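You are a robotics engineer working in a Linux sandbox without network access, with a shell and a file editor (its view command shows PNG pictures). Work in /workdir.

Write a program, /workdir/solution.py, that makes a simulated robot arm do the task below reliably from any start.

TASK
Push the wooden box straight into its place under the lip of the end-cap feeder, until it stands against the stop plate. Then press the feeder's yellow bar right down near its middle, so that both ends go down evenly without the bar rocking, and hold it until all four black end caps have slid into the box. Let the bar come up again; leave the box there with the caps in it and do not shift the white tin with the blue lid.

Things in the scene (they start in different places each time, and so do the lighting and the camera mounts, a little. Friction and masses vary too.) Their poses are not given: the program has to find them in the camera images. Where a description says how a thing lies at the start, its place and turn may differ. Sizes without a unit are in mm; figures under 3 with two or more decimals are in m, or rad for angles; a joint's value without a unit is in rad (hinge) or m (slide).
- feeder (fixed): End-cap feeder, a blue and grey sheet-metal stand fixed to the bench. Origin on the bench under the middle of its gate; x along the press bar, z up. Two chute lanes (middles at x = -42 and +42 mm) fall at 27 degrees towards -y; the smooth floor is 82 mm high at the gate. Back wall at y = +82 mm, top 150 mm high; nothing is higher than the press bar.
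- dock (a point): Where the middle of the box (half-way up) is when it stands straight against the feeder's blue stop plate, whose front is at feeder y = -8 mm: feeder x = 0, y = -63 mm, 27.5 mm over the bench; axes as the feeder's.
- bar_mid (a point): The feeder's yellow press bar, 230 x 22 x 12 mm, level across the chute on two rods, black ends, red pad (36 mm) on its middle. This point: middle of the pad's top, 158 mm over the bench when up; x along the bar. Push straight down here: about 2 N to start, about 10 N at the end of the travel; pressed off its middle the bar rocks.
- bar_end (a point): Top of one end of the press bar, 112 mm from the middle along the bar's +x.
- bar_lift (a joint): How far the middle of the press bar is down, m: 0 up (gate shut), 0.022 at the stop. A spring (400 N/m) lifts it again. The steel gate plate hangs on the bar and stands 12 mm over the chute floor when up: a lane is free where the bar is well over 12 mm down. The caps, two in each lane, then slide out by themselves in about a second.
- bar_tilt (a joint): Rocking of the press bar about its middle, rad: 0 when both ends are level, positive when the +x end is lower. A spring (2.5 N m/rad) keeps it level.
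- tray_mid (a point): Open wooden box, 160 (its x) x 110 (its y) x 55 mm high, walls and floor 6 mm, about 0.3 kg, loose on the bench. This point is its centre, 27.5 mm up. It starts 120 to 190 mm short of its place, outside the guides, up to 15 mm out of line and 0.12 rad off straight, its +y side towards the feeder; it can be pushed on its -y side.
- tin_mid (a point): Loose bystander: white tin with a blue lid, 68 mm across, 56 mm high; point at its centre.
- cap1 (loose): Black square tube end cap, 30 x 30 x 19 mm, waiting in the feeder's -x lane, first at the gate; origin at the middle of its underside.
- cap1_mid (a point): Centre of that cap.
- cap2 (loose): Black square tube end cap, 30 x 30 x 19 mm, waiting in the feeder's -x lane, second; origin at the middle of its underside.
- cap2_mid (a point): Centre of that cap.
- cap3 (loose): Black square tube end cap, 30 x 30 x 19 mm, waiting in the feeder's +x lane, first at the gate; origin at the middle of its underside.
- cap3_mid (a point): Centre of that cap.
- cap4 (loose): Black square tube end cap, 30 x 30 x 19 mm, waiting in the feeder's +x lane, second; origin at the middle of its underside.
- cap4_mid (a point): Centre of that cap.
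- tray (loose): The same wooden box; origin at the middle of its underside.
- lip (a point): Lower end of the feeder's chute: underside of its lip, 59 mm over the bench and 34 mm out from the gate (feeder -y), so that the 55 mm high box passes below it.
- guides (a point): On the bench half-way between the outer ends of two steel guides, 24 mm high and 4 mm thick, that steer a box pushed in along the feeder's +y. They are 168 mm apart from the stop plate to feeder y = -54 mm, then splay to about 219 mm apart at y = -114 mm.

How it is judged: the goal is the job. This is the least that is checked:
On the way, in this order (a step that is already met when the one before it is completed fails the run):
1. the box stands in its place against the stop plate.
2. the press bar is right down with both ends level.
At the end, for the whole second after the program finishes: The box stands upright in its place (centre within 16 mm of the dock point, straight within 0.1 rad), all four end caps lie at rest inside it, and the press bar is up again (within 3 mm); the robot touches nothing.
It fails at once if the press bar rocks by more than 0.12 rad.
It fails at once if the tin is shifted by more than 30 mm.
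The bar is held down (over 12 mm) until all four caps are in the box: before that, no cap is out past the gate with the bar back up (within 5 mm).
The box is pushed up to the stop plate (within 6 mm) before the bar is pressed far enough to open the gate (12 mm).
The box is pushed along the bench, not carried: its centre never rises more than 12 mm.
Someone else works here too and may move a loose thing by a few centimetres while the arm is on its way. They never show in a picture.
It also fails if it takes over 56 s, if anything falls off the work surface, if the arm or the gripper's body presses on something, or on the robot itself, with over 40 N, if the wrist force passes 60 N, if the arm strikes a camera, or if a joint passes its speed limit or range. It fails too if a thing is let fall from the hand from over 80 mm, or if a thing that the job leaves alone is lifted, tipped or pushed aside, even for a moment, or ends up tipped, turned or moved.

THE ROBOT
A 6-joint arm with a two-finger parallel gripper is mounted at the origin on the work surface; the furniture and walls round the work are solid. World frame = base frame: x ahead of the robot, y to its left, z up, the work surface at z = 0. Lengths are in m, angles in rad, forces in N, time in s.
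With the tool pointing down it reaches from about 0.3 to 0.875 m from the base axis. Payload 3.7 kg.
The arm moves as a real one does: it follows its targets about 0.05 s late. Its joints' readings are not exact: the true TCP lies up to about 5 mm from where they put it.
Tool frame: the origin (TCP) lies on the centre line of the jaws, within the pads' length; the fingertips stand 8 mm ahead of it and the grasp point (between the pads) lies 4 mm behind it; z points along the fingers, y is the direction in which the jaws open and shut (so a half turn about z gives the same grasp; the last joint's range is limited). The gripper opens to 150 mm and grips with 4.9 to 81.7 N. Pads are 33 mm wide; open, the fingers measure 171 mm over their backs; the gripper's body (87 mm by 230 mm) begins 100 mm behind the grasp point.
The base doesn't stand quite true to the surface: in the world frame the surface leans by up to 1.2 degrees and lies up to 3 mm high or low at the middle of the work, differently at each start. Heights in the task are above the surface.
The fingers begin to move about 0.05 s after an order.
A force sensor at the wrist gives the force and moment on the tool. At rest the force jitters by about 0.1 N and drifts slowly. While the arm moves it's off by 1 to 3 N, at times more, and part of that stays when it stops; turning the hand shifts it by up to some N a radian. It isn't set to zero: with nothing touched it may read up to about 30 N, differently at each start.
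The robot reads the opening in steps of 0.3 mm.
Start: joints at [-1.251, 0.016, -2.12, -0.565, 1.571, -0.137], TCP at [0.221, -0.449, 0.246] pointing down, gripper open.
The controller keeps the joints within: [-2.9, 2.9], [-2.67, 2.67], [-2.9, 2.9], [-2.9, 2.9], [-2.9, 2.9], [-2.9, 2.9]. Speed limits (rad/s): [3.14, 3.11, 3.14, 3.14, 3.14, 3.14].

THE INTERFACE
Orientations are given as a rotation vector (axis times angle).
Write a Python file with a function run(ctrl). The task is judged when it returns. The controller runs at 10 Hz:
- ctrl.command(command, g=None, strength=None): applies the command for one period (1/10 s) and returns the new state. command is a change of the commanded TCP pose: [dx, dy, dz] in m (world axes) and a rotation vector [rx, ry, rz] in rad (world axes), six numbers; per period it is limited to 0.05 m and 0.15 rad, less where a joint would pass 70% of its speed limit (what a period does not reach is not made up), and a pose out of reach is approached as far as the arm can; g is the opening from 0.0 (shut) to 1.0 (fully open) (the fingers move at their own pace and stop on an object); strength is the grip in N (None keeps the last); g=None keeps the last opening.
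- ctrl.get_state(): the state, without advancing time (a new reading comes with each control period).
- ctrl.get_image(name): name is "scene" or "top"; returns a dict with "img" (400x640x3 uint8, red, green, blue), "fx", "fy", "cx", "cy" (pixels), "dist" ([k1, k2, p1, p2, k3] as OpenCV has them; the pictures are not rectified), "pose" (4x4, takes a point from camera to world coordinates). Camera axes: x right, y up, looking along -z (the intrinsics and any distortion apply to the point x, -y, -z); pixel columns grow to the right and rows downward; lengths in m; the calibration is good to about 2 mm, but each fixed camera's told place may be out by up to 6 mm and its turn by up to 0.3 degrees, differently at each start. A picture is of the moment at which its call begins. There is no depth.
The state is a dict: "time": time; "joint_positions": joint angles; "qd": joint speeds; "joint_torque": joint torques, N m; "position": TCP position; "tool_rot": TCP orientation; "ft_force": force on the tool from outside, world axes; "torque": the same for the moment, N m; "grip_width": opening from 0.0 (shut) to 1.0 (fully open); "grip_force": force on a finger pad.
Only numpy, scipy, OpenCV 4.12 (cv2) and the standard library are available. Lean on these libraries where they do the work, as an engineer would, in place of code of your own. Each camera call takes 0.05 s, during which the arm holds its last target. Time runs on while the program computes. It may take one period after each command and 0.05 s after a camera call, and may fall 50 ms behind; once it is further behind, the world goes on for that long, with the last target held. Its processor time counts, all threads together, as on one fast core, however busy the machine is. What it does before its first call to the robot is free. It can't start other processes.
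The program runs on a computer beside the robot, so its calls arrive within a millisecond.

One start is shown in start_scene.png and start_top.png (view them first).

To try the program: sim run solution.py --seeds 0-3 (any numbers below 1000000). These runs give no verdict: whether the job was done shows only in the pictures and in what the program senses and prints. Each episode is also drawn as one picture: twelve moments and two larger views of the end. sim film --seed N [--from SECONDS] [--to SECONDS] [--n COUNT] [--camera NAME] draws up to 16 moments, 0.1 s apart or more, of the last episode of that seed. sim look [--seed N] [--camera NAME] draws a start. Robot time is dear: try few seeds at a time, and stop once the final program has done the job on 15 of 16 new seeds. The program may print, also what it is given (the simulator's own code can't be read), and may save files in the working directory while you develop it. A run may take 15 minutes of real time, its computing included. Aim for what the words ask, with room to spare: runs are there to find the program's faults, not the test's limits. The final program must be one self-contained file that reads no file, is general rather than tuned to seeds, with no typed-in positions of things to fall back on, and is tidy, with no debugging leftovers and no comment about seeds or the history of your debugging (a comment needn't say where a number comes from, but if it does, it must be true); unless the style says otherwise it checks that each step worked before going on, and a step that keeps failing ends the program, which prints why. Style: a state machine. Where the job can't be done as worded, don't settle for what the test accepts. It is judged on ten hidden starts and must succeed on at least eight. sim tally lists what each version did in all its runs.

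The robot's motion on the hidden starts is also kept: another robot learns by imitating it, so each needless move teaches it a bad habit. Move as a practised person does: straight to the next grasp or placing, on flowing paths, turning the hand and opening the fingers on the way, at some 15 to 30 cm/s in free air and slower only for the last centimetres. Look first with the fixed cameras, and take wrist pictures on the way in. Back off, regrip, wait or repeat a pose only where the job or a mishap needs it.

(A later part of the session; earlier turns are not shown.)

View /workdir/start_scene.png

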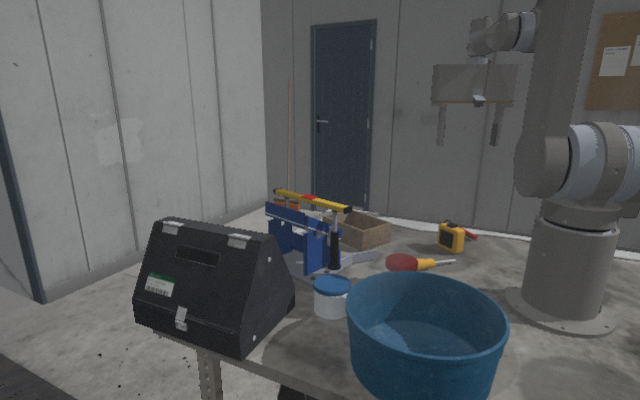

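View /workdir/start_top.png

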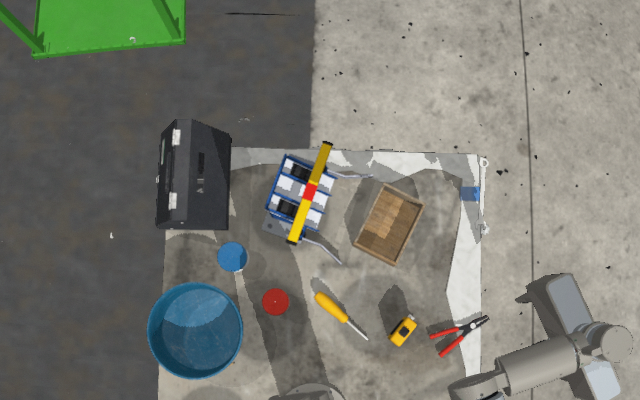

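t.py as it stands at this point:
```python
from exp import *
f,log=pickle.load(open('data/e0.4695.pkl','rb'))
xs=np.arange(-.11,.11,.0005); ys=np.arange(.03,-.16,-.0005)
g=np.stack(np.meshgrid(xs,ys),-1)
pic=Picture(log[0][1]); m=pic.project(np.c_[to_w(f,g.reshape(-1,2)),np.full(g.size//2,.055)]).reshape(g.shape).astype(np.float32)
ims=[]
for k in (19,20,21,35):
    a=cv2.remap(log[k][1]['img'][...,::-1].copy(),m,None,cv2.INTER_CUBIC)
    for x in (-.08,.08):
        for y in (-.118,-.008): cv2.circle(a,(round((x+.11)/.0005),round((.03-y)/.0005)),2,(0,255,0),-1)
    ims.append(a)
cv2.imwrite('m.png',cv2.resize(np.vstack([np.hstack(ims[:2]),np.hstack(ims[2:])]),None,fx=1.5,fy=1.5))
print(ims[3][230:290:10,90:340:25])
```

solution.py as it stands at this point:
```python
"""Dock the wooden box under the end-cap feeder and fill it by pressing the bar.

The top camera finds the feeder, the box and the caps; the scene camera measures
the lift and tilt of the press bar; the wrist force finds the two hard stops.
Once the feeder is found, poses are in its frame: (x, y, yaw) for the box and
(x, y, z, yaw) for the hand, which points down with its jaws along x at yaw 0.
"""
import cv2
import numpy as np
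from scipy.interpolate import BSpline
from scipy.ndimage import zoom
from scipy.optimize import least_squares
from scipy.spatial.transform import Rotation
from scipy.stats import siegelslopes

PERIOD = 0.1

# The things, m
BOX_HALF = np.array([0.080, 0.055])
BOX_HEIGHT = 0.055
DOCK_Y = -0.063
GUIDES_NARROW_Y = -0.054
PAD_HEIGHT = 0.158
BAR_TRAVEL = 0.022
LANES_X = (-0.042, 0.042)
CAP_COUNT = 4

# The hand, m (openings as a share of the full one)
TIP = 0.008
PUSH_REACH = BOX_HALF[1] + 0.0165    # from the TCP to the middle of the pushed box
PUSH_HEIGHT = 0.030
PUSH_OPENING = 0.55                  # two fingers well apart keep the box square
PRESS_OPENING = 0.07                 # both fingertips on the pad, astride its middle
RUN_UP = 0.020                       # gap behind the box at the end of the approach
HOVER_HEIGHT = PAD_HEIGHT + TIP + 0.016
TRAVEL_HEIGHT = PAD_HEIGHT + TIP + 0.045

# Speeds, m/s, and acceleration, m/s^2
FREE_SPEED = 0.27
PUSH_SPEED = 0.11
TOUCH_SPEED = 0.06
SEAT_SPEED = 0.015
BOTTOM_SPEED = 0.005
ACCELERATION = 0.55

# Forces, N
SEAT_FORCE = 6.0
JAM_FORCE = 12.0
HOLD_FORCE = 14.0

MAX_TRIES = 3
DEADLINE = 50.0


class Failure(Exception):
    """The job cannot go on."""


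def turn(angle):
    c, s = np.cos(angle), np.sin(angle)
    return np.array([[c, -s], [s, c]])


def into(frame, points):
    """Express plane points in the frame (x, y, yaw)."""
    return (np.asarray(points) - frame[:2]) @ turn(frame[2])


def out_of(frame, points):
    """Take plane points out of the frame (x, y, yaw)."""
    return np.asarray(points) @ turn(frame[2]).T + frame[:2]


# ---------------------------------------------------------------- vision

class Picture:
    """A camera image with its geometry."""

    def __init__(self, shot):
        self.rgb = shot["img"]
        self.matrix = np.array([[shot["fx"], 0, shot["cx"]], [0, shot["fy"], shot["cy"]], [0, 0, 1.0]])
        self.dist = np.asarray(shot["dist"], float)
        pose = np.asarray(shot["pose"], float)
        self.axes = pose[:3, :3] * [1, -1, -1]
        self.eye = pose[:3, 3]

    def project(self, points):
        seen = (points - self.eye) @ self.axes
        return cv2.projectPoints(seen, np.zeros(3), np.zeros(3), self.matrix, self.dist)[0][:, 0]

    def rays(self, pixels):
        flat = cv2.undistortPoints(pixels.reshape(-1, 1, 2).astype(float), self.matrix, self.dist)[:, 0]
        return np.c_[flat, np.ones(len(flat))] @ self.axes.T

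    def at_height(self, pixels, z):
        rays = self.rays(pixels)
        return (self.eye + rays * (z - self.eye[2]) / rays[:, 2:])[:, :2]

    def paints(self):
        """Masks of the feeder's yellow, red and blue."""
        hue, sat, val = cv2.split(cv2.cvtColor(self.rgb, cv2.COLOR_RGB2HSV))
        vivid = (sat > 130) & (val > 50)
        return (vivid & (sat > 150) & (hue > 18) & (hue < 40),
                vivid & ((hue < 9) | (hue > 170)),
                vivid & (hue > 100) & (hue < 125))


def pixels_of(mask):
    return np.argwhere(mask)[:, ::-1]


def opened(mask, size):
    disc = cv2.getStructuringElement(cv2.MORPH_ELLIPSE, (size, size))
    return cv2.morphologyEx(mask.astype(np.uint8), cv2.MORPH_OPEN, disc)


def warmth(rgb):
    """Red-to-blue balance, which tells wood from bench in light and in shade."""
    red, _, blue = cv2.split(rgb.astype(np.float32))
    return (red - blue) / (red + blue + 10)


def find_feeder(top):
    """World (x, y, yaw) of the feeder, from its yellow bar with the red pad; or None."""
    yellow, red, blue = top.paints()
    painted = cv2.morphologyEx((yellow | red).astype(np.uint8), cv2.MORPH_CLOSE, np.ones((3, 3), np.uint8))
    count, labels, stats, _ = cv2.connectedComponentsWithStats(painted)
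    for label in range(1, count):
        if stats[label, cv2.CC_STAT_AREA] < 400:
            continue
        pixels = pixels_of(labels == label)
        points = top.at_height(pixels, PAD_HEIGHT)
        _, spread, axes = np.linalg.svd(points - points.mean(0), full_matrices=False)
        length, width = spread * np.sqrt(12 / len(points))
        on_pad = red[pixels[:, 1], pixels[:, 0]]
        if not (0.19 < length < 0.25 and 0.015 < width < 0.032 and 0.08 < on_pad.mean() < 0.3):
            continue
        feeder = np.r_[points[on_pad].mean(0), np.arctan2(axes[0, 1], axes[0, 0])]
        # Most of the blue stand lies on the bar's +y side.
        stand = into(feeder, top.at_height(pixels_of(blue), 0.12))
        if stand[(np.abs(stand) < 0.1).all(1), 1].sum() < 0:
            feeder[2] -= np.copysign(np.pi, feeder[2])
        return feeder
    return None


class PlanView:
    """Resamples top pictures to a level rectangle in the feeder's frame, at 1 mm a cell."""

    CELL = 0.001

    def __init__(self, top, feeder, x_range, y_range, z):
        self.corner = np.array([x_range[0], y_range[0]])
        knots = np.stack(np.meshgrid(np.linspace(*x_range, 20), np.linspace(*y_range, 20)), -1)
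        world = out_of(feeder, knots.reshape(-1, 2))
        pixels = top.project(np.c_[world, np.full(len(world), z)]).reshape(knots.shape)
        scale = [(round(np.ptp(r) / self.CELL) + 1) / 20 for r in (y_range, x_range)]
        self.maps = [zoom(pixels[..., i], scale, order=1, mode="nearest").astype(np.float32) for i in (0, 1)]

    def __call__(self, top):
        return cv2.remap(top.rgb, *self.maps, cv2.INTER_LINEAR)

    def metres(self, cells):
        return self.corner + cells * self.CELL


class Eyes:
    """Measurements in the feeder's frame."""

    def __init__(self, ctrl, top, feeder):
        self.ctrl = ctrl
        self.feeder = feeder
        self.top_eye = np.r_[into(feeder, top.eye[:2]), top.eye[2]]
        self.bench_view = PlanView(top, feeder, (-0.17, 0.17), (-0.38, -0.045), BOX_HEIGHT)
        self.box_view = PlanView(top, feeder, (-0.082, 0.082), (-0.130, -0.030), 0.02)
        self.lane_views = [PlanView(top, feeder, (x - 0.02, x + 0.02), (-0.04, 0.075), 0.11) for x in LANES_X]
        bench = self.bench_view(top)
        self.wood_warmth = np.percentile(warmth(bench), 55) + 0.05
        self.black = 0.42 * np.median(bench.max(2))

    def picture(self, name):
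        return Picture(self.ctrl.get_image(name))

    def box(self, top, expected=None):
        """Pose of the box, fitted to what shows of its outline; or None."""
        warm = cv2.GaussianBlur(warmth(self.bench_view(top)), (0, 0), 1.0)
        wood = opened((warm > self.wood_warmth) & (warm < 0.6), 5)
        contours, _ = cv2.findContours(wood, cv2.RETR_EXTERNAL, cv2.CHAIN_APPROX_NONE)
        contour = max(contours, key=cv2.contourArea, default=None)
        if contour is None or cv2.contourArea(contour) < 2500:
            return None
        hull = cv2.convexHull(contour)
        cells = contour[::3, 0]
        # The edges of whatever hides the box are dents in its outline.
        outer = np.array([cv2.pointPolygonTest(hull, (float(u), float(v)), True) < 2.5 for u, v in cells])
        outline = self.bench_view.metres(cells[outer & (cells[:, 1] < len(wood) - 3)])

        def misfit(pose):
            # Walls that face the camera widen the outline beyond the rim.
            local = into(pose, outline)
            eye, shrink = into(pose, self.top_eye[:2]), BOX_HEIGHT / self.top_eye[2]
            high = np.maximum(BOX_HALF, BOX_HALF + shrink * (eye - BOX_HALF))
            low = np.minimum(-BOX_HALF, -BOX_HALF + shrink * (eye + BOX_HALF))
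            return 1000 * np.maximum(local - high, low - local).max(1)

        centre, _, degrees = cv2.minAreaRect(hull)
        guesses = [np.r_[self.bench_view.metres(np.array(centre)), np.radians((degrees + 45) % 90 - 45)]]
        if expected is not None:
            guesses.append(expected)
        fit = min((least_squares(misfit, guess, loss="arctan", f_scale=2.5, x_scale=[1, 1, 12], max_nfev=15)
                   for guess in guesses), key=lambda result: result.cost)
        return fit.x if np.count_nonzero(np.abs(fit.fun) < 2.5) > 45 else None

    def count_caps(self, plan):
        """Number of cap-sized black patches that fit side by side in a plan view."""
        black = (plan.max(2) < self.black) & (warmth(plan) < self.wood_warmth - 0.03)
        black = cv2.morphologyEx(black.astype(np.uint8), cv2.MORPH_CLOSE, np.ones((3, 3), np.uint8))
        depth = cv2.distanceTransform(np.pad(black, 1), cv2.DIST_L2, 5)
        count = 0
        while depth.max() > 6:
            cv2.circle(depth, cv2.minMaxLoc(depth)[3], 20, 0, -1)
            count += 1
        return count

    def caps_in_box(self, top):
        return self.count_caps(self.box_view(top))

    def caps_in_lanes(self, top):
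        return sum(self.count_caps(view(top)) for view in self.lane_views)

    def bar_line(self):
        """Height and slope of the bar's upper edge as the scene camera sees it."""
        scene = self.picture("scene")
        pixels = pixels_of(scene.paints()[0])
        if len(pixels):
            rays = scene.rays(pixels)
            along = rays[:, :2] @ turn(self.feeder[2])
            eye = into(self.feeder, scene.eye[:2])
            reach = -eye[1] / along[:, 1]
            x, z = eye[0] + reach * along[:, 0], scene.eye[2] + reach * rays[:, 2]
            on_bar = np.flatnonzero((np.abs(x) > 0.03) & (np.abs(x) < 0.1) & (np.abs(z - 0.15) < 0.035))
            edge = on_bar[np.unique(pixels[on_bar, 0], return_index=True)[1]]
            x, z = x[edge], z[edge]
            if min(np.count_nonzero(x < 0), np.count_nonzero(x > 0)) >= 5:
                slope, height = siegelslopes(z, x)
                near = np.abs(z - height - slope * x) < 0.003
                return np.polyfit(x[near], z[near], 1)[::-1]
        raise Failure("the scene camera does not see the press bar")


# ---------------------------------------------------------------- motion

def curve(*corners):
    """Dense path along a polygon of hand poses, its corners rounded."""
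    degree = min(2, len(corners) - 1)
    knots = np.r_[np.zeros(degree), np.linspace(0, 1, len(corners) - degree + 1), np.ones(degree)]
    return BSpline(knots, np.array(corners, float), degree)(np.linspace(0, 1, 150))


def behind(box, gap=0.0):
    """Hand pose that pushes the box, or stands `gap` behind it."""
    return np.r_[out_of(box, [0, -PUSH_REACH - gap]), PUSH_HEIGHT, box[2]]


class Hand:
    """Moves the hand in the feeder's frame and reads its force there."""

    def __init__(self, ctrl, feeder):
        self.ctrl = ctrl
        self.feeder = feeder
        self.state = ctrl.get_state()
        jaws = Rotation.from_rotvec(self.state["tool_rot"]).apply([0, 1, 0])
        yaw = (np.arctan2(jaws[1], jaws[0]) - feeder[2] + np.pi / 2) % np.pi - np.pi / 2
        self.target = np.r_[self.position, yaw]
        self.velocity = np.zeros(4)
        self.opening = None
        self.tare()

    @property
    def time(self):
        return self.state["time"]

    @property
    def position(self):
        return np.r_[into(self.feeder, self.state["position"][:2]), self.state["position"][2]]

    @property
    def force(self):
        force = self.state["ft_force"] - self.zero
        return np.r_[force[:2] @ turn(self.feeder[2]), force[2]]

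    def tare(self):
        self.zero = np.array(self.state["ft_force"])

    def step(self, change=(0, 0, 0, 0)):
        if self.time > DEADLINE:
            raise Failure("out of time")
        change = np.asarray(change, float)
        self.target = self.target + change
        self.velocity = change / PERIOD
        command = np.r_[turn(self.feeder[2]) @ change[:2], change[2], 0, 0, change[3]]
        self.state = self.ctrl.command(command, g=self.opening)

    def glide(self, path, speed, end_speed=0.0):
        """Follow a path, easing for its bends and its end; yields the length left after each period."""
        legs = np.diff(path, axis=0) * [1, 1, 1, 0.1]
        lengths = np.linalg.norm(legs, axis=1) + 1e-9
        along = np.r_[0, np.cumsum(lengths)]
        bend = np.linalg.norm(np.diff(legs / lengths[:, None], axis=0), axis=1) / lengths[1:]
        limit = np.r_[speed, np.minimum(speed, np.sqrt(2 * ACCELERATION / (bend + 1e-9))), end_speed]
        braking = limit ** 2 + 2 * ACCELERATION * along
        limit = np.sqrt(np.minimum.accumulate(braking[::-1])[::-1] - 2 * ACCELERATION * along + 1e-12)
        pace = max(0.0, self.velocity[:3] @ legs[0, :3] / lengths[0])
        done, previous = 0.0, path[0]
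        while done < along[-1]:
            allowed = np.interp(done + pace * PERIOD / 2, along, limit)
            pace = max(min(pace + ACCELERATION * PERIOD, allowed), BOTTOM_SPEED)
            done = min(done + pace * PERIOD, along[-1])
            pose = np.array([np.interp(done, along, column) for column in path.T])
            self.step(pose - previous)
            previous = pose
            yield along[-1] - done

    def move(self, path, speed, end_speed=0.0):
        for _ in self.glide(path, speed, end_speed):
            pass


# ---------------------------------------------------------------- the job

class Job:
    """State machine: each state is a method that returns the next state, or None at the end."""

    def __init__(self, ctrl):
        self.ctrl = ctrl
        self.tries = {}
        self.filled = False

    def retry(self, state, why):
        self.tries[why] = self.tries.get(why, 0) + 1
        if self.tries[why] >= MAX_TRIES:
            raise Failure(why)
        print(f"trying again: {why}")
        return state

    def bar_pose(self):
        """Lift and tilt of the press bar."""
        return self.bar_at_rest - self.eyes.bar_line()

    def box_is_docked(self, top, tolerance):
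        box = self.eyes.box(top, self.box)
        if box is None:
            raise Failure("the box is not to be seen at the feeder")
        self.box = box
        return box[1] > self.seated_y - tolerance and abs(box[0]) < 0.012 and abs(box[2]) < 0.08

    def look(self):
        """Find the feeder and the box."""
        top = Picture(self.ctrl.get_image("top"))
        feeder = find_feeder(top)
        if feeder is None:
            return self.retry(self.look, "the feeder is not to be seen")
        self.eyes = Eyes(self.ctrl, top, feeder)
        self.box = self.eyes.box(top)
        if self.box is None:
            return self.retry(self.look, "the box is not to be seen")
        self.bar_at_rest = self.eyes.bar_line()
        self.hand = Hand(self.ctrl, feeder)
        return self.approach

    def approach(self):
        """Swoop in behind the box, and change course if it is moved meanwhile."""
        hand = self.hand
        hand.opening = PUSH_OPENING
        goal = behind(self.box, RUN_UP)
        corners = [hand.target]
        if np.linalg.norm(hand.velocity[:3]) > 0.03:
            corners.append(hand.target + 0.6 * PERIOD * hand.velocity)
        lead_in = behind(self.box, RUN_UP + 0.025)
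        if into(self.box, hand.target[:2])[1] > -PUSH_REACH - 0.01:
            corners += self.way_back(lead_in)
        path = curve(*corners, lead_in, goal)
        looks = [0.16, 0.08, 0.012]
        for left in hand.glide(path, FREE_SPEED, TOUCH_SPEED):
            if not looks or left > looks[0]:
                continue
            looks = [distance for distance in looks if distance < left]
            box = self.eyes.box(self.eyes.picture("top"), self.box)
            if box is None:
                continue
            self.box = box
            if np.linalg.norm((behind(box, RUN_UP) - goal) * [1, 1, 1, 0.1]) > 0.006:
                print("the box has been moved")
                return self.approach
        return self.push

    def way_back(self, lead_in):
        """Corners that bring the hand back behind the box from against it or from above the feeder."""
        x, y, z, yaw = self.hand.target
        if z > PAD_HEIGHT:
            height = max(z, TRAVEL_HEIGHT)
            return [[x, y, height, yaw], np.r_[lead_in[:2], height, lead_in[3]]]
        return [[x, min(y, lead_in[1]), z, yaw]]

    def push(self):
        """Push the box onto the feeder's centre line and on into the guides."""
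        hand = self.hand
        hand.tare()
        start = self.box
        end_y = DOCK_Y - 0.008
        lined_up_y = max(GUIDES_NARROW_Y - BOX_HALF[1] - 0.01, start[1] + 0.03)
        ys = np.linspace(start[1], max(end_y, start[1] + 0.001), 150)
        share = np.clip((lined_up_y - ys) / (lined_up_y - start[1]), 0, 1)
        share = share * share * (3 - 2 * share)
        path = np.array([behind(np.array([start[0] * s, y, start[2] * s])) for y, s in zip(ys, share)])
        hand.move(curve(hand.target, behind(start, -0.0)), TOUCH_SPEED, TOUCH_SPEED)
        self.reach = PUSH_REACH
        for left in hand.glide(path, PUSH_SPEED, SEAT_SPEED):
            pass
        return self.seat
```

```bash
cd /workdir; python3 - <<'E'
s=open('solution.py').read()
s=s[:s.index('    def step(self, change')]
s=s.replace('''        self.opening = None
''','''        self.correction = np.zeros(4)    # still to be blended into the path being followed
        self.opening = None
''')
s+='''    def step(self, change=(0, 0, 0, 0)):
        if self.time > DEADLINE:
            raise Failure("out of time")
        change = np.asarray(change, float)
        self.target = self.target + change
        self.velocity = change / PERIOD
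        command = np.r_[turn(self.feeder[2]) @ change[:2], change[2], 0, 0, change[3]]
        self.state = self.ctrl.command(command, g=self.opening)

    def glide(self, path, speed, end_speed=0.0):
        """Follow a path, easing for its bends and its end; yields the length left after each period.

        `speed` is one limit or one for each point. With an end speed, the last
        fraction of a period is left to the next move, so that the two join smoothly.
        """
        legs = np.diff(path, axis=0) * POSE_WEIGHTS
        lengths = np.linalg.norm(legs, axis=1) + 1e-9
        along = np.r_[0, np.cumsum(lengths)]
        bend = np.linalg.norm(np.diff(legs / lengths[:, None], axis=0), axis=1) / lengths[1:]
        limit = np.minimum(speed, np.r_[np.inf, np.sqrt(2 * ACCELERATION / (bend + 1e-9)), end_speed])
        braking = limit ** 2 + 2 * ACCELERATION * along
        limit = np.sqrt(np.minimum.accumulate(braking[::-1])[::-1] - 2 * ACCELERATION * along + 1e-12)
        pace = max(0.0, self.velocity[:3] @ legs[0, :3] / lengths[0])
        done, previous = 0.0, path[0]
        self.correction = np.zeros(4)
        while along[-1] - done > end_speed * PERIOD / 2:
            allowed = np.interp(done + pace * PERIOD / 2, along, limit)
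            pace = max(min(pace + ACCELERATION * PERIOD, allowed), end_speed / 2, SEAT_SPEED)
            done = min(done + pace * PERIOD, along[-1])
            pose = np.array([np.interp(done, along, column) for column in path.T])
            blend = np.clip(self.correction, -0.002, 0.002)
            self.correction = self.correction - blend
            self.step(pose - previous + blend)
            previous = pose
            yield along[-1] - done

    def move(self, path, speed, end_speed=0.0):
        for _ in self.glide(path, speed, end_speed):
            pass

    def give_way(self):
        """Sideways change that relieves a side load."""
        side = self.force[0]
        return np.array([np.clip(0.00012 * (side - np.clip(side, -3, 3)), -0.002, 0.002), 0, 0, 0])


# ---------------------------------------------------------------- the job

class Job:
    """State machine: each state is a method that returns the next state, or None at the end."""

    def __init__(self, ctrl):
        self.ctrl = ctrl
        self.tries = Counter()
        self.filled = False

    def retry(self, state, why):
        self.tries[why] += 1
        if self.tries[why] >= MAX_TRIES:
            raise Failure(why)
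        print(f"trying again: {why}")
        return state

    def bar_pose(self):
        """Lift and tilt of the press bar."""
        return self.bar_at_rest - self.eyes.bar_line()

    def box_is_docked(self, top, tolerance):
        box = self.eyes.box(top, self.box)
        if box is None:
            return False
        self.box = box
        return box[1] > self.seated_y - tolerance and abs(box[0]) < 0.012 and abs(box[2]) < 0.08

    def over_pad(self, z):
        return np.array([0, self.pad_y, z, 0])

    def look(self):
        """Find the feeder and the box."""
        top = Picture(self.ctrl.get_image("top"))
        feeder = find_feeder(top)
        if feeder is None:
            return self.retry(self.look, "the feeder is not to be seen")
        self.eyes = Eyes(self.ctrl, top, feeder)
        self.box = self.eyes.box(top)
        if self.box is None:
            return self.retry(self.look, "the box is not to be seen")
        self.bar_at_rest = self.eyes.bar_line()
        self.hand = Hand(self.ctrl, feeder)
        return self.approach

    def approach(self):
        """Swoop in behind the box, and change course if it is moved meanwhile."""
        hand = self.hand
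        hand.opening = PUSH_OPENING
        goal = behind(self.box, RUN_UP)
        looks = [0.15, 0.07, 0.012]
        for left in hand.glide(self.approach_path(goal), FREE_SPEED, TOUCH_SPEED):
            if not looks or left > looks[0]:
                continue
            looks = [distance for distance in looks if distance < left]
            box = self.eyes.box(self.eyes.picture("top"), self.box)
            if box is None:
                continue
            self.box = box
            if np.linalg.norm((behind(box, RUN_UP) - goal) * POSE_WEIGHTS) > 0.006:
                print("the box has been moved")
                return self.approach
        return self.push

    def approach_path(self, goal):
        hand = self.hand
        x, y, z, yaw = hand.target
        room = -into(self.box, [x, y])[1] - PUSH_REACH - RUN_UP
        lead_in = behind(self.box, RUN_UP + np.clip(room / 3, 0.004, 0.025))
        corners = [hand.target]
        if room > 0.01 and np.linalg.norm(hand.velocity[:3]) > 0.03:
            corners.append(hand.target + min(PERIOD, room) * hand.velocity)
        elif room < -0.01 and z > BOX_HEIGHT + TIP:    # over the box or the feeder: stay high until behind it
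            z = max(z, TRAVEL_HEIGHT) if z > PAD_HEIGHT else z
            corners += [[x, y, z + 0.005, yaw], np.r_[lead_in[0], lead_in[1] - 0.02, z, lead_in[3]]]
            lead_in = behind(self.box, RUN_UP + 0.015)
        elif room < -0.01:                             # against the box: draw back first
            corners.append([x, y + room, z, yaw])
        return curve(*corners, lead_in, goal)

    def push_path(self):
        """Hand poses that take the box onto the feeder's centre line, and then almost to the stop."""
        x, y, yaw = self.box
        lined_up_y = max(GUIDES_NARROW_Y - BOX_HALF[1] - 0.005, y + 0.04)
        from_y = self.hand.target[1] + PUSH_REACH
        ys = np.linspace(from_y, max(DOCK_Y - CREEP, from_y + 0.001), 150)
        share = smoothstep((lined_up_y - ys) / (lined_up_y - y))
        path = np.array([behind(pose) for pose in np.c_[x * share, ys, yaw * share]])
        path += np.outer(smoothstep(1 - (ys - from_y) / RUN_UP), self.hand.target - path[0])
        return path, np.where(ys < y + 0.005, TOUCH_SPEED, PUSH_SPEED)

    def push(self):
        """Push the box into the guides, correcting by eye for any slip on the fingers."""
        hand = self.hand
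        hand.tare()
        self.slip = np.zeros(2)    # the box as seen, less where the hand should have put it
        next_look_y = self.box[1] + 0.025
        for _ in hand.glide(*self.push_path(), SEAT_SPEED):
            held = np.r_[hand.position[:2], hand.target[3]]
            expected = np.r_[out_of(held, [0, PUSH_REACH]), held[2]]
            if -hand.force[1] > JAM_FORCE:
                if expected[1] + self.slip[1] > DOCK_Y - SEAT_TOLERANCE:
                    break
                self.box = expected + np.r_[self.slip, 0]
                return self.retry(self.approach, "the box jams short of the stop plate")
            hand.correction += hand.give_way()
            if next_look_y < expected[1] < GUIDES_NARROW_Y - BOX_HALF[1] - 0.005:
                next_look_y = expected[1] + 0.035
                box = self.eyes.box(self.eyes.picture("top"), expected)
                if box is None:
                    continue
                slip = box[:2] - expected[:2]
                if np.abs(slip).max() > 0.022:
                    self.box = box
                    return self.retry(self.approach, "the box has left the fingers")
                hand.correction[:2] -= slip - self.slip
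                self.slip = slip
        return self.seat

    def seat(self):
        """Creep on until the stop plate is felt."""
        hand = self.hand
        reach = PUSH_REACH + self.slip[1]
        while -hand.force[1] < SEAT_FORCE and hand.position[1] + reach < DOCK_Y + 0.025:
            hand.step(hand.give_way() + [0, SEAT_SPEED * PERIOD, 0, 0])
        self.seated_y = min(hand.position[1] + reach, DOCK_Y + 0.003)
        self.box = np.array([0, self.seated_y, 0])
        if -hand.force[1] < SEAT_FORCE:
            return self.retry(self.approach, "the stop plate is not felt")
        if self.seated_y < DOCK_Y - SEAT_TOLERANCE:
            return self.retry(self.approach, "the box jams short of the stop plate")
        # The stop plate shows where the feeder is by the arm's own measure.
        self.pad_y = hand.position[1] + PUSH_REACH - DOCK_Y
        return self.reach_for_bar

    def reach_for_bar(self):
        """Come clear of the box, so as not to drag it, and arc over to the red pad."""
        hand = self.hand
        clear = hand.target + [0, -0.014, 0, 0]
        apex = TRAVEL_HEIGHT + 0.005
        path = curve(hand.target, clear, clear + [0, -0.002, 0.06, 0], [0, clear[1] + 0.03, apex, 0],
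                     self.over_pad(apex), self.over_pad(HOVER_HEIGHT))
        docked = None
        for left in hand.glide(path, FREE_SPEED, 0 if self.filled else PRESS_SPEED):
            if hand.position[2] > BOX_HEIGHT + TIP:
                hand.opening = PRESS_OPENING
            if docked is None and left < 0.012:
                docked = self.box_is_docked(self.eyes.picture("top"), 0.004)
        if not docked:
            return self.retry(self.approach, "the box is not against the stop plate")
        return self.check if self.filled else self.press

    def press(self):
        """Press the bar: briskly past the opening of the gate, gently onto its stop."""
        hand = self.hand
        hand.tare()
        bottom = None
        while hand.force[2] < HOLD_FORCE:
            if hand.target[2] < PAD_HEIGHT + TIP - BAR_TRAVEL - 0.018:
                return self.retry(self.lift_off, "the bar's stop is not felt")
            if bottom is None and hand.force[2] > 3.5:
                lift, tilt = self.bar_pose()
                if abs(tilt) > MAX_TILT:
                    return self.shift_press(tilt)
                if lift > 0.002:
                    bottom = hand.position[2] - (BAR_TRAVEL - lift)
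            left = np.inf if bottom is None else hand.target[2] - bottom
            if bottom is None and hand.force[2] > 9:
                left = 0
            hand.step([0, 0, -np.clip(0.6 * (left - 0.0005), BOTTOM_SPEED * PERIOD, PRESS_SPEED * PERIOD), 0])
        return self.hold
'''
s=s.replace('''import cv2
''','''from collections import Counter

import cv2
''').replace('''PERIOD = 0.1
''','''PERIOD = 0.1
POSE_WEIGHTS = np.array([1, 1, 1, 0.1])    # turns a change of hand pose into a length
''').replace('''HOVER_HEIGHT =''','''CREEP = 0.006                        # last stretch before the stop plate
SEAT_TOLERANCE = 0.007               # how far short of where it is seen the stop plate may be felt
HOVER_HEIGHT =''').replace('''SEAT_SPEED = 0.015
''','''PRESS_SPEED = 0.045
SEAT_SPEED = 0.015
''').replace('''MAX_TRIES = 3
''','''MAX_TILT = 0.06      # rad
MIN_HOLD = 1.2       # s
MAX_HOLD = 2.5       # s
MAX_TRIES = 3
''').replace('DEADLINE = 50.0','DEADLINE = 52.0      # s').replace('''def into(frame''','''def smoothstep(u):
    u = np.clip(u, 0, 1)
    return u * u * (3 - 2 * u)


def into(frame''')
s=s.replace("return np.array([0, self.pad_y, z, 0])","return np.r_[self.pad, z, 0]").replace("self.pad_y = hand.position[1] + PUSH_REACH - DOCK_Y","self.pad[1] = hand.position[1] + PUSH_REACH - DOCK_Y").replace("        self.filled = False\n","        self.filled = False\n        self.pad = np.zeros(2)\n")
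s=s.replace("return self.shift_press(tilt)",'''self.pad[0] -= np.copysign(0.015, tilt)
                    return self.retry(self.lift_off, "the bar rocks")''')
s+='''
    def hold(self):
        """Keep the bar on its stop until the caps lie in the box."""
        hand = self.hand
        began = hand.time
        self.keep_pressing(3)
        lift, tilt = self.bar_pose()
        if lift < BAR_TRAVEL - 0.004 or abs(tilt) > MAX_TILT:
            raise Failure(f"the bar stops {1000 * lift:.0f} mm down and {tilt:.2f} rad off level")
        while not self.filled and hand.time < began + MAX_HOLD:
            self.keep_pressing(3)
            if hand.time >= began + MIN_HOLD:
                self.filled = self.eyes.caps_in_box(self.eyes.picture("top")) >= CAP_COUNT
        return self.release

    def keep_pressing(self, periods):
        for _ in range(periods):
            excess = self.hand.force[2] - HOLD_FORCE - 1
            self.hand.step([0, 0, np.clip(0.00002 * excess, -0.0003, 0.0003), 0])

    def lift_off(self):
        """Let the bar up and come over the pad for another press."""
        self.hand.move(curve(self.hand.target, np.r_[self.hand.target[:2], HOVER_HEIGHT, 0],
                             self.over_pad(HOVER_HEIGHT + 0.005)), PUSH_SPEED)
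        return self.press

    def release(self):
        """Let the bar up. If not all caps could be told apart in the box, uncover the lanes too."""
        hand = self.hand
        corners = [hand.target, self.over_pad(TRAVEL_HEIGHT)]
        if not self.filled:
            corners.append(self.over_pad(TRAVEL_HEIGHT + 0.01) + [0, -0.12, 0, 0])
        path = curve(*corners) if self.filled else curve(corners[0], self.over_pad(HOVER_HEIGHT), *corners[1:])
        hand.move(path, np.where(path[:, 2] < HOVER_HEIGHT - 0.01, PUSH_SPEED, FREE_SPEED))
        return self.check if self.filled else self.check_lanes

    def check_lanes(self):
        """The lanes must be empty."""
        hand = self.hand
        if self.eyes.caps_in_lanes(self.eyes.picture("top")) == 0:
            self.filled = True
            return self.check
        again = self.retry(self.press, "a cap stays in the feeder")
        hand.move(curve(hand.target, self.over_pad(hand.target[2]), self.over_pad(HOVER_HEIGHT)),
                  FREE_SPEED, PRESS_SPEED)
        return again

    def check(self):
        """The bar must be up, and the box still in its place."""
        lift, _ = self.bar_pose()
        if lift > 0.003:
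            self.hand.step()
            return self.retry(self.check, "the bar does not come up")
        if not self.box_is_docked(self.eyes.picture("top"), 0.010):
            return self.retry(self.approach, "the box has left its place")
        return None


def run(ctrl):
    job = Job(ctrl)
    state = job.look
    try:
        while state is not None:
            state = state()
        print("done")
    except Failure as failure:
        print(f"gave up in state '{state.__name__}': {failure}")
'''
open('solution.py','w').write(s)
E
cat > tail.py <<'E'

# ---- development logging
import pickle, time as _t
_run=run
def run(ctrl):
    np.set_printoptions(precision=4,suppress=True,linewidth=200)
    L=dict(img=[],steps=[]); cur=['']
    class C:
        def get_state(s): return ctrl.get_state()
        def command(s,*a,**k): return ctrl.command(*a,**k)
        def get_image(s,n):
            t=ctrl.get_state()['time']; d=ctrl.get_image(n); L['img'].append((t,n,cur[0],d)); return d
    def wrap(c,n,show):
        f=getattr(c,n)
        def g(self,*a,**k):
            t=_t.process_time(); r=f(self,*a,**k); print(f"   {ctrl.get_state()['time']:.2f} {n}",r,f"{1000*(_t.process_time()-t):.0f}ms"); return r
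        setattr(c,n,g)
    for n in('box','caps_in_box','caps_in_lanes'): wrap(Eyes,n,1)
    wrap(Job,'bar_pose',1)
    def st(n):
        f=getattr(Job,n)
        def g(self):
            cur[0]=n; L['job']=self
            print(f"{ctrl.get_state()['time']:.2f} {n}",*( (self.slip,self.seated_y,self.pad) if n=='reach_for_bar' else ())); return f(self)
        g.__name__=n; setattr(Job,n,g)
    for n in 'look approach push seat reach_for_bar press hold lift_off release check_lanes check'.split(): st(n)
    f0=Hand.step
    def step(self,*a):
        f0(self,*a); L['steps'].append((self.time,cur[0],self.target.copy(),self.position,self.force))
    Hand.step=step
    try: _run(C())
    finally:
        j=L.pop('job'); L['feeder']=j.hand.feeder
        print('feeder',L['feeder'])
        for n in('approach','push','seat','reach_for_bar','press','hold'):
            F=[s[4] for s in L['steps'] if s[1]==n]
            if F and n!='approach': print('  F',n,np.abs(F).max(0).round(1),end='')
        print()
        pickle.dump(L,open('data/r%.4f.pkl'%L['feeder'][0],'wb'))
E
cat > t.py <<'E'
from solution import *
import pickle,time
np.set_printoptions(precision=4,suppress=True,linewidth=200)
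d=pickle.load(open('data/g0.pkl','rb'))['top']
ims=[]
for i in list(range(7,19))+[0]:
    d['img']=cv2.imread(f'pics/look_{i}.png' if i else 'start_top.png')[...,::-1].copy()
    t=time.process_time(); p=Picture(d); f=find_feeder(p); e=Eyes(None,p,f); t1=time.process_time(); b=e.box(p,np.array([0,-.2,0])); print(b,e.caps_in_lanes(p),e.caps_in_box(p),e.black,t1-t,time.process_time()-t1)
    a=e.bench_view(p)[...,::-1].copy(); a=cv2.resize(a,None,fx=2,fy=2)
    for c in out_of(b,BOX_HALF*[[1,1],[1,-1],[-1,-1],[-1,1]]): cv2.circle(a,((c-e.bench_view.corner)*2000+.5).round().astype(int),2,(0,255,0),-1)
    ims.append(a[150:,110:570])
cv2.imwrite('m.png',np.vstack([np.hstack(ims[i:i+4]) for i in (0,4,9)]))
f,log=pickle.load(open('data/e0.4695.pkl','rb'))
e=Eyes(None,Picture(log[0][1]),f)
for t,d in log[10:24]: print(t,e.box(Picture(d),np.array([0,-.063,0])),e.caps_in_box(Picture(d)),e.caps_in_lanes(Picture(d)))
for g in (0,1):
    D=pickle.load(open(f'data/g{g}.pkl','rb'))
    class C:
        def get_image(s,n): return D[n]
    p=Picture(D['top']); e=Eyes(C(),p,find_feeder(p)); print(e.bar_line())
E
OMP_NUM_THREADS=1 python3 t.py
```

View /workdir/m.png

```text
[-0.0028 -0.2026 -0.2324] 2 0 60.48 0.02291774499999999 0.014074627999999922
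[-0.0158 -0.222  -0.208 ] 3 0 62.16 0.019164795999999984 0.014737451999999984
[-0.0034 -0.2307 -0.2017] 4 0 70.14 0.017625407000000037 0.012220574999999956
[-0.019  -0.2024 -0.1423] 3 0 68.88 0.018107827999999992 0.014632999000000035
[-0.0078 -0.1906 -0.2069] 2 0 58.379999999999995 0.01815565599999991 0.012379362000000005
[-0.007  -0.2371 -0.2174] 4 0 54.6 0.017444569999999993 0.011396976000000003
[-0.0179 -0.2254 -0.0446] 3 0 70.56 0.017023679999999985 0.011822779000000061
[-0.0028 -0.2303 -0.2112] 4 0 68.46 0.018078001999999982 0.014269356999999983
[-0.0144 -0.2363 -0.1828] 3 0 64.67999999999999 0.018669039999999915 0.014660514000000013
[-0.0169 -0.1958 -0.2108] 3 0 51.66 0.01865851399999996 0.015665006999999953
[-0.0047 -0.2184 -0.0155] 4 0 65.1 0.02196549400000003 0.020238613999999933
[ 0.0099 -0.1969 -0.201 ] 2 0 60.059999999999995 0.023945383000000042 0.013914823999999992
[ 0.0051 -0.1869 -0.1398] 3 0 60.059999999999995 0.0237473319999999 0.019124037999999954
2.75 [ 0.0053 -0.1925 -0.0687] 0 4
3.0 [ 0.0053 -0.1924 -0.0668] 0 4
3.15 [ 0.0053 -0.1924 -0.0671] 0 4
3.5 [ 0.0052 -0.1928 -0.0658] 0 4
3.85 [ 0.005  -0.1792 -0.0647] 0 4
4.2 [ 0.0032 -0.1548 -0.0418] 0 4
4.55 [ 0.0015 -0.1313 -0.0138] 0 4
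4.9 [ 0.0008 -0.1072 -0.0019] 0 4
5.25 [ 0.001  -0.0797 -0.0179] 0 4
7.1 [ 0.001  -0.0593 -0.0146] 0 4
7.95 [ 0.0003 -0.058  -0.1176] 0 4
11.1 [-0.0024 -0.0701 -0.0039] 4 0
11.25 [-0.0024 -0.07   -0.0038] 4 0
11.4 [-0.0024 -0.0699 -0.0039] 4 0
[ 0.1531 -0.0217]
[ 0.1587 -0.0122]
```

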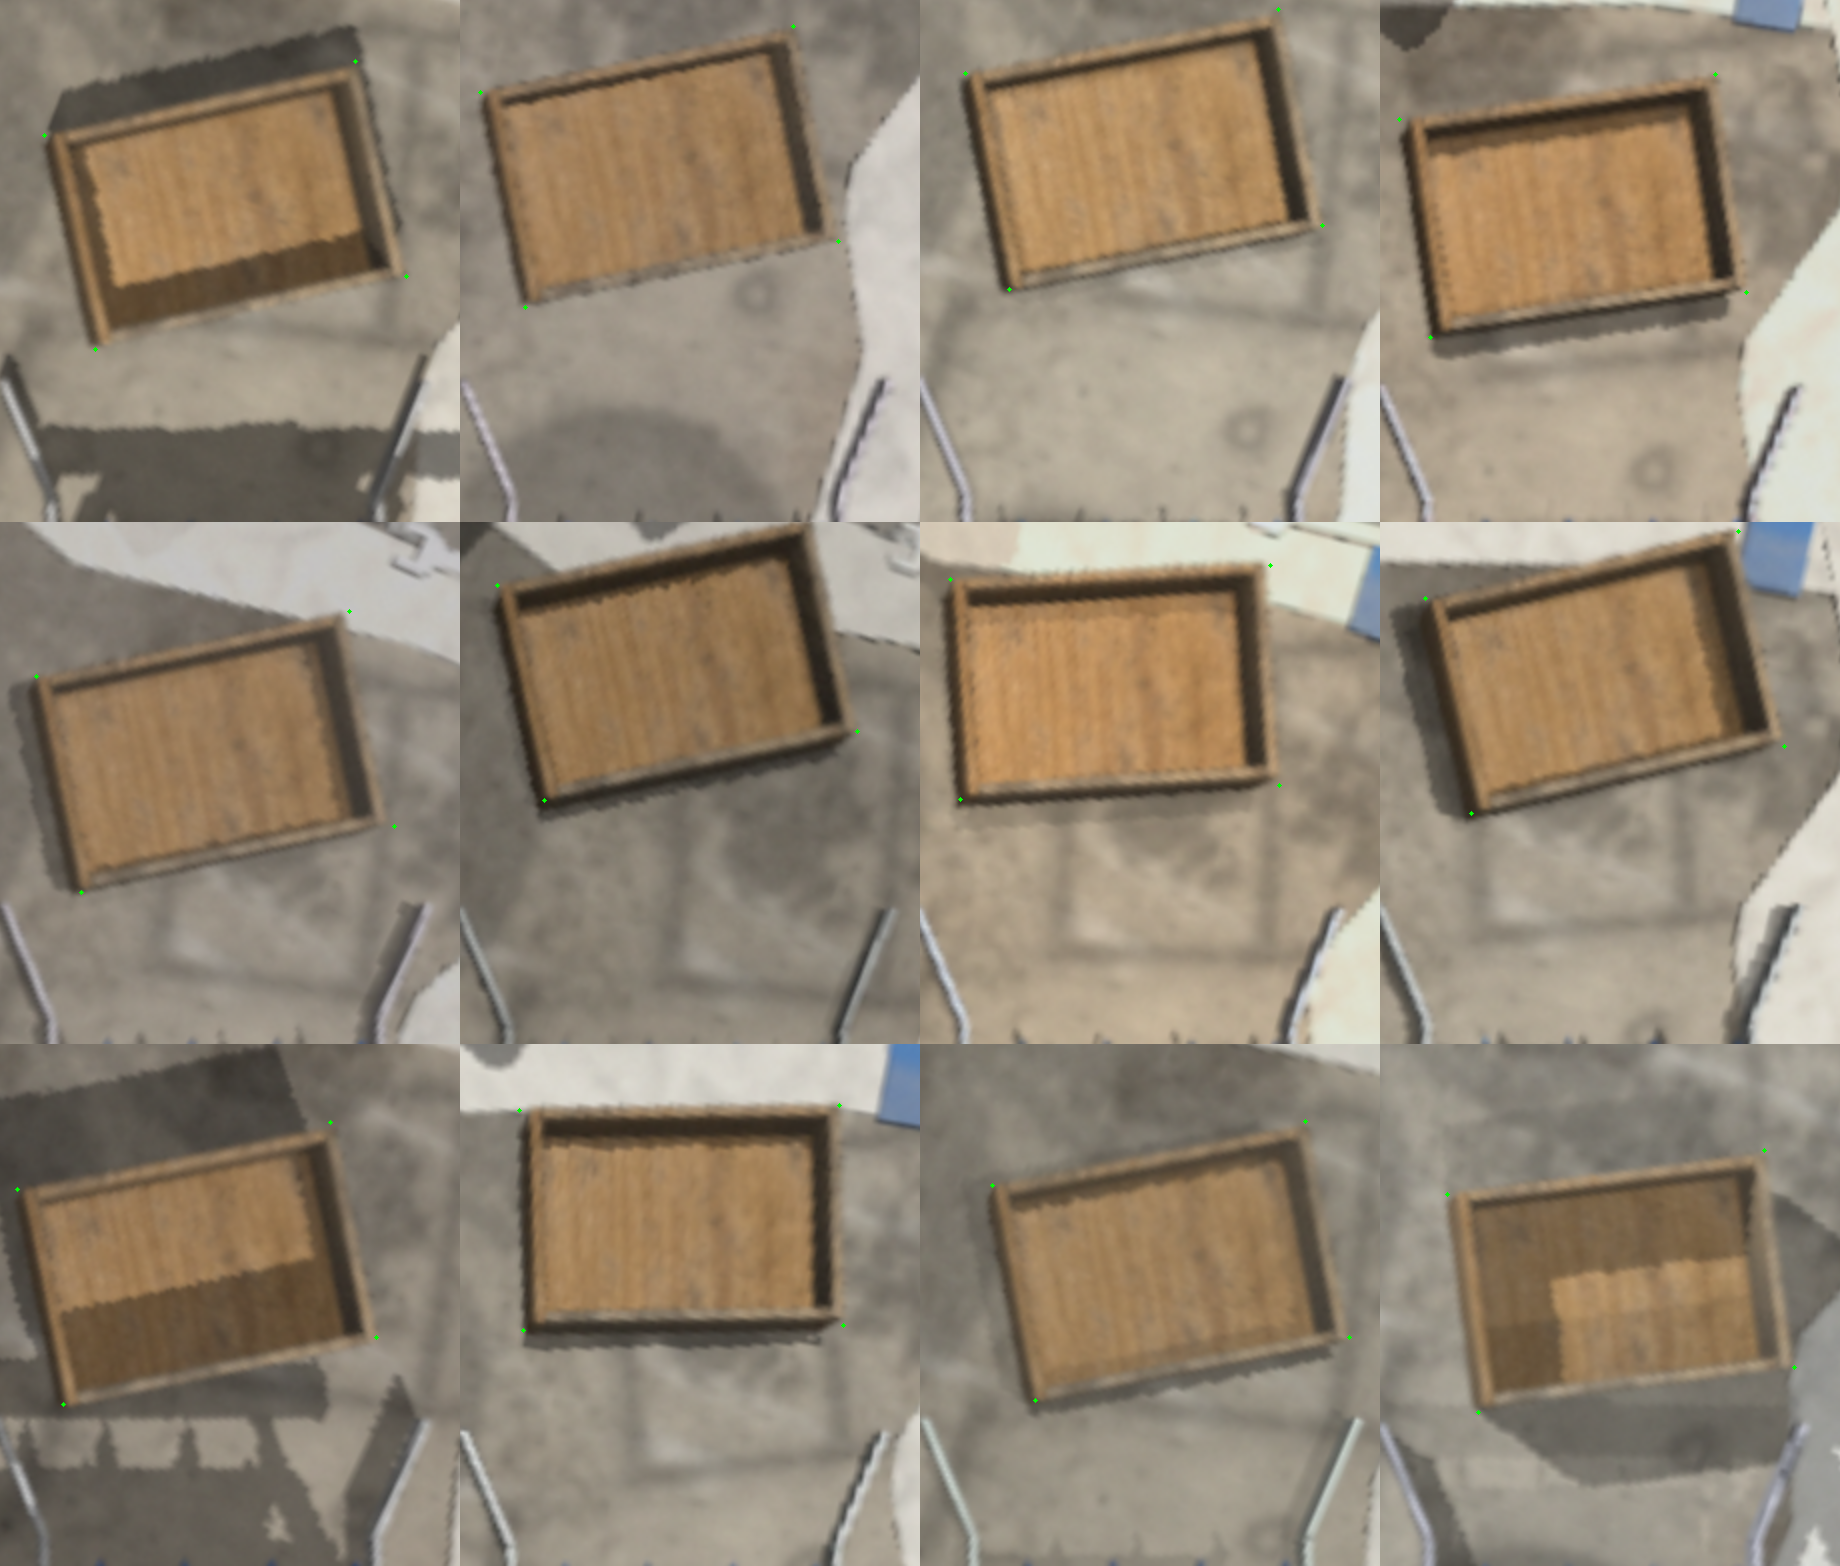

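```bash
cd /workdir; cat > t2.py <<'E'
import solution as S
from solution import *
import pickle
np.set_printoptions(precision=4,suppress=True,linewidth=200)
LS=S.least_squares
def ls(f,g,**k):
    r=LS(f,g,**k); r2=LS(lambda p:f(p[:3])+p[3],np.r_[r.x,0],loss='soft_l1',x_scale=[1,1,12,1000]); print(r.x,r2.x,np.std(r2.fun)); return r
S.least_squares=ls
for g in (0,1):
    p=Picture(pickle.load(open(f'data/g{g}.pkl','rb'))['top']); Eyes(None,p,find_feeder(p)).box(p)
d=pickle.load(open('data/g0.pkl','rb'))['top']
for i in range(7,19):
    d['img']=cv2.imread(f'pics/look_{i}.png')[...,::-1].copy(); p=Picture(d); Eyes(None,p,find_feeder(p)).box(p)
E
python3 t2.py
```

```text
[-0.0018 -0.1921 -0.1131] [-0.0018 -0.1925 -0.1109  1.1996] 0.6870426157642961
[ 0.0052 -0.1925 -0.0684] [ 0.0052 -0.1924 -0.0649  1.0167] 0.7082097524322996
[-0.0028 -0.2026 -0.2324] [-0.0016 -0.2047 -0.2266  2.1753] 0.48735109925193343
[-0.0158 -0.222  -0.208 ] [-0.0147 -0.2241 -0.203   2.1357] 0.4862724261766505
[-0.0034 -0.2307 -0.2017] [-0.0035 -0.2314 -0.1963  1.3316] 0.6712459249604172
[-0.019  -0.2024 -0.1423] [-0.0171 -0.2058 -0.1439  2.9581] 0.6774866863699853
[-0.0119 -0.1898 -0.209 ] [-0.0104 -0.1925 -0.21    2.5456] 0.6304924915729774
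[-0.007  -0.2371 -0.2174] [-0.0073 -0.2371 -0.2157  1.3631] 0.8238759401315512
[-0.0179 -0.2254 -0.0446] [-0.019  -0.2284 -0.058   2.7064] 1.0603703355247258
[-0.0028 -0.2303 -0.2112] [-0.0037 -0.2332 -0.2304  2.7061] 0.9009475970692218
[-0.0144 -0.2363 -0.1828] [-0.0123 -0.2396 -0.1794  2.9033] 0.6042188325448087
[-0.0169 -0.1958 -0.2108] [-0.0169 -0.196  -0.2078  0.8727] 0.7735762886167215
[-0.0047 -0.2184 -0.0155] [-0.0033 -0.2214 -0.0115  2.8051] 0.7948343658303264
[ 0.0099 -0.1969 -0.201 ] [ 0.0098 -0.1974 -0.1948  1.3032] 0.5647450302807184
```

```bash
cd /workdir; python3 - <<'E'
s=open('solution.py').read()
s=s.replace("return 1000 * np.maximum(local - high, low - local).max(1)","return 1000 * (np.maximum(local - high, low - local).max(1) + OUTLINE_INSET)").replace("f_scale=2.5","f_scale=3").replace("CAP_COUNT = 4\n","CAP_COUNT = 4\nOUTLINE_INSET = 0.0017    # the wood's colour shows this far inside the box's true outline\n")
open('solution.py','w').write(s)
E
cat solution.py tail.py > dev.py; sim run dev.py --seeds 0-3
```

```text
seed 0: ran (10.85 s)
  peaks (forces smoothed over 0.04 s; joint_speed as a share of its limit): {'wrist_N': 24.48, 'joint_speed': 0.41}
  printed:
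    0.00 look
       0.05 box [ 0.0052 -0.1925 -0.0631] 12ms
    0.10 approach
       0.95 box [ 0.0052 -0.1925 -0.063 ] 14ms
       1.30 box [ 0.0053 -0.1925 -0.063 ] 11ms
       1.65 box [ 0.0052 -0.1924 -0.0627] 13ms
    1.75 push
       2.50 box [ 0.0038 -0.1606 -0.0505] 11ms
       2.95 box [ 0.0003 -0.1164 -0.0132] 10ms
    3.55 seat
    4.05 reach_for_bar [0.0008 0.    ] -0.06364044821649553 [ 0.     -0.0007]
       5.50 box [ 0.0003 -0.0656 -0.0071] 15ms
    5.70 press
       6.15 bar_pose [0.0041 0.0032] 9ms
    7.35 hold
       7.70 bar_pose [0.0229 0.0056] 7ms
       8.65 caps_in_box 4 2ms
    8.65 release
    9.45 check
       9.50 bar_pose [ 0.0003 -0.0008] 7ms
       9.55 box [ 0.0001 -0.0674 -0.0079] 15ms
    done
    feeder [ 0.4695 -0.0672 -0.4357]
      F push [0.8 2.4 1.7]  F seat [2.3 8.8 1.3]  F reach_for_bar [1.2 1.7 1.6]  F press [10.4  1.3 18.6]  F hold [12.2  2.4 21.5]
seed 1: ran (11.25 s)
  peaks (forces smoothed over 0.04 s; joint_speed as a share of its limit): {'wrist_N': 22.03, 'joint_speed': 0.34}
  printed:
    0.00 look
       0.05 box [-0.0018 -0.1926 -0.1101] 7ms
    0.10 approach
       1.45 box [-0.0017 -0.1926 -0.1103] 12ms
       1.80 box [-0.0018 -0.1927 -0.1092] 12ms
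       2.05 box [-0.0017 -0.1924 -0.1103] 10ms
    2.15 push
       3.00 box [-0.0013 -0.1504 -0.0663] 11ms
       3.45 box [-0.     -0.1144 -0.0033] 17ms
    3.95 seat
    4.45 reach_for_bar [0.0001 0.0062] -0.0636691890066057 [ 0.     -0.0069]
       5.90 box [ 0.     -0.0665 -0.0022] 12ms
    6.10 press
       6.65 bar_pose [ 0.0056 -0.0114] 9ms
    7.75 hold
       8.10 bar_pose [ 0.0219 -0.0191] 9ms
       9.05 caps_in_box 4 3ms
    9.05 release
    9.85 check
       9.90 bar_pose [ 0.0001 -0.0008] 6ms
       9.95 box [-0.     -0.068  -0.0028] 11ms
    done
    feeder [ 0.5159  0.0883 -0.131 ]
      F push [1.6 2.4 1.6]  F seat [1.7 7.8 0.8]  F reach_for_bar [1.9 2.3 1.9]  F press [ 8.2  2.4 15.8]  F hold [11.1  2.7 19.4]
seed 2: ran (15.7 s)
  peaks (forces smoothed over 0.04 s; joint_speed as a share of its limit): {'wrist_N': 23.83, 'joint_speed': 0.43}
  printed:
    0.00 look
       0.05 box [-0.0002 -0.2047 -0.2261] 12ms
    0.10 approach
       1.15 box [-0.0001 -0.2046 -0.2256] 15ms
       1.50 box [-0.0001 -0.2047 -0.2255] 10ms
       1.75 box [-0.0001 -0.2046 -0.2239] 11ms
    1.85 push
       2.70 box [ 0.0005 -0.1661 -0.1553] 14ms
       3.15 box [-0.0005 -0.1281 -0.0206] 17ms
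    3.85 seat
    4.55 reach_for_bar [0.0012 0.0037] -0.060577470756896096 [ 0.     -0.0013]
       6.00 box [-0.0004 -0.0646  0.0018] 10ms
    trying again: the box is not against the stop plate
    6.20 approach
       7.25 box [-0.0005 -0.0649  0.0053] 11ms
       7.60 box [-0.0004 -0.0651  0.0004] 16ms
       7.95 box [-0.0004 -0.0651  0.0001] 15ms
    7.95 push
    8.25 seat
    8.75 reach_for_bar [0. 0.] -0.06430450691750181 [ 0.     -0.0013]
       10.20 box [-0.0004 -0.0646  0.0023] 10ms
    10.40 press
       10.85 bar_pose [0.0012 0.0106] 9ms
       11.00 bar_pose [0.0047 0.0061] 8ms
    12.20 hold
       12.55 bar_pose [0.0224 0.0088] 6ms
       13.50 caps_in_box 4 1ms
    13.50 release
    14.30 check
       14.35 bar_pose [ 0.     -0.0007] 8ms
       14.40 box [-0.0002 -0.0698  0.0026] 8ms
    done
    feeder [ 0.5071  0.0016 -0.4035]
      F push [1.3 1.5 1.4]  F seat [1.5 6.7 5.1]  F reach_for_bar [3.  2.1 2.6]  F press [ 9.2  2.4 20.1]  F hold [10.1  3.2 22. ]
seed 3: ran (11.7 s)
  peaks (forces smoothed over 0.04 s; joint_speed as a share of its limit): {'wrist_N': 24.24, 'joint_speed': 0.37}
  printed:
    0.00 look
       0.05 box [-0.0117 -0.225  -0.2062] 13ms
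    0.10 approach
       1.25 box [-0.0117 -0.225  -0.2072] 14ms
       1.60 box [-0.0117 -0.225  -0.2071] 12ms
       1.95 box [-0.0116 -0.2248 -0.2062] 11ms
    2.05 push
       2.80 box [-0.0097 -0.1974 -0.1701] 13ms
       3.15 box [-0.0052 -0.1637 -0.0822] 17ms
       3.60 box [-0.0008 -0.1207 -0.0007] 14ms
    4.20 seat
    4.80 reach_for_bar [-0.0001 -0.006 ] -0.06306476570371988 [0.     0.0059]
       6.25 box [-0.     -0.0652 -0.006 ] 13ms
    6.45 press
       7.00 bar_pose [0.0046 0.0179] 13ms
    8.20 hold
       8.55 bar_pose [0.0224 0.0168] 8ms
       9.50 caps_in_box 4 4ms
    9.50 release
    10.30 check
       10.35 bar_pose [ 0.0001 -0.0008] 8ms
       10.40 box [ 0.     -0.0676 -0.0087] 11ms
    done
    feeder [ 0.5108  0.067  -0.201 ]
      F push [1.2 2.  1.2]  F seat [ 2.8 10.5  3.8]  F reach_for_bar [1.2 1.1 1.8]  F press [10.4  2.9 20.4]  F hold [11.2  3.4 22.1]
seed 0 drawn, picture: /workdir/pics/film_7_0.png
seed 1 drawn, picture: /workdir/pics/film_7_1.png
seed 2 drawn, picture: /workdir/pics/film_7_2.png
seed 3 drawn, picture: /workdir/pics/film_7_3.png
4 run
```

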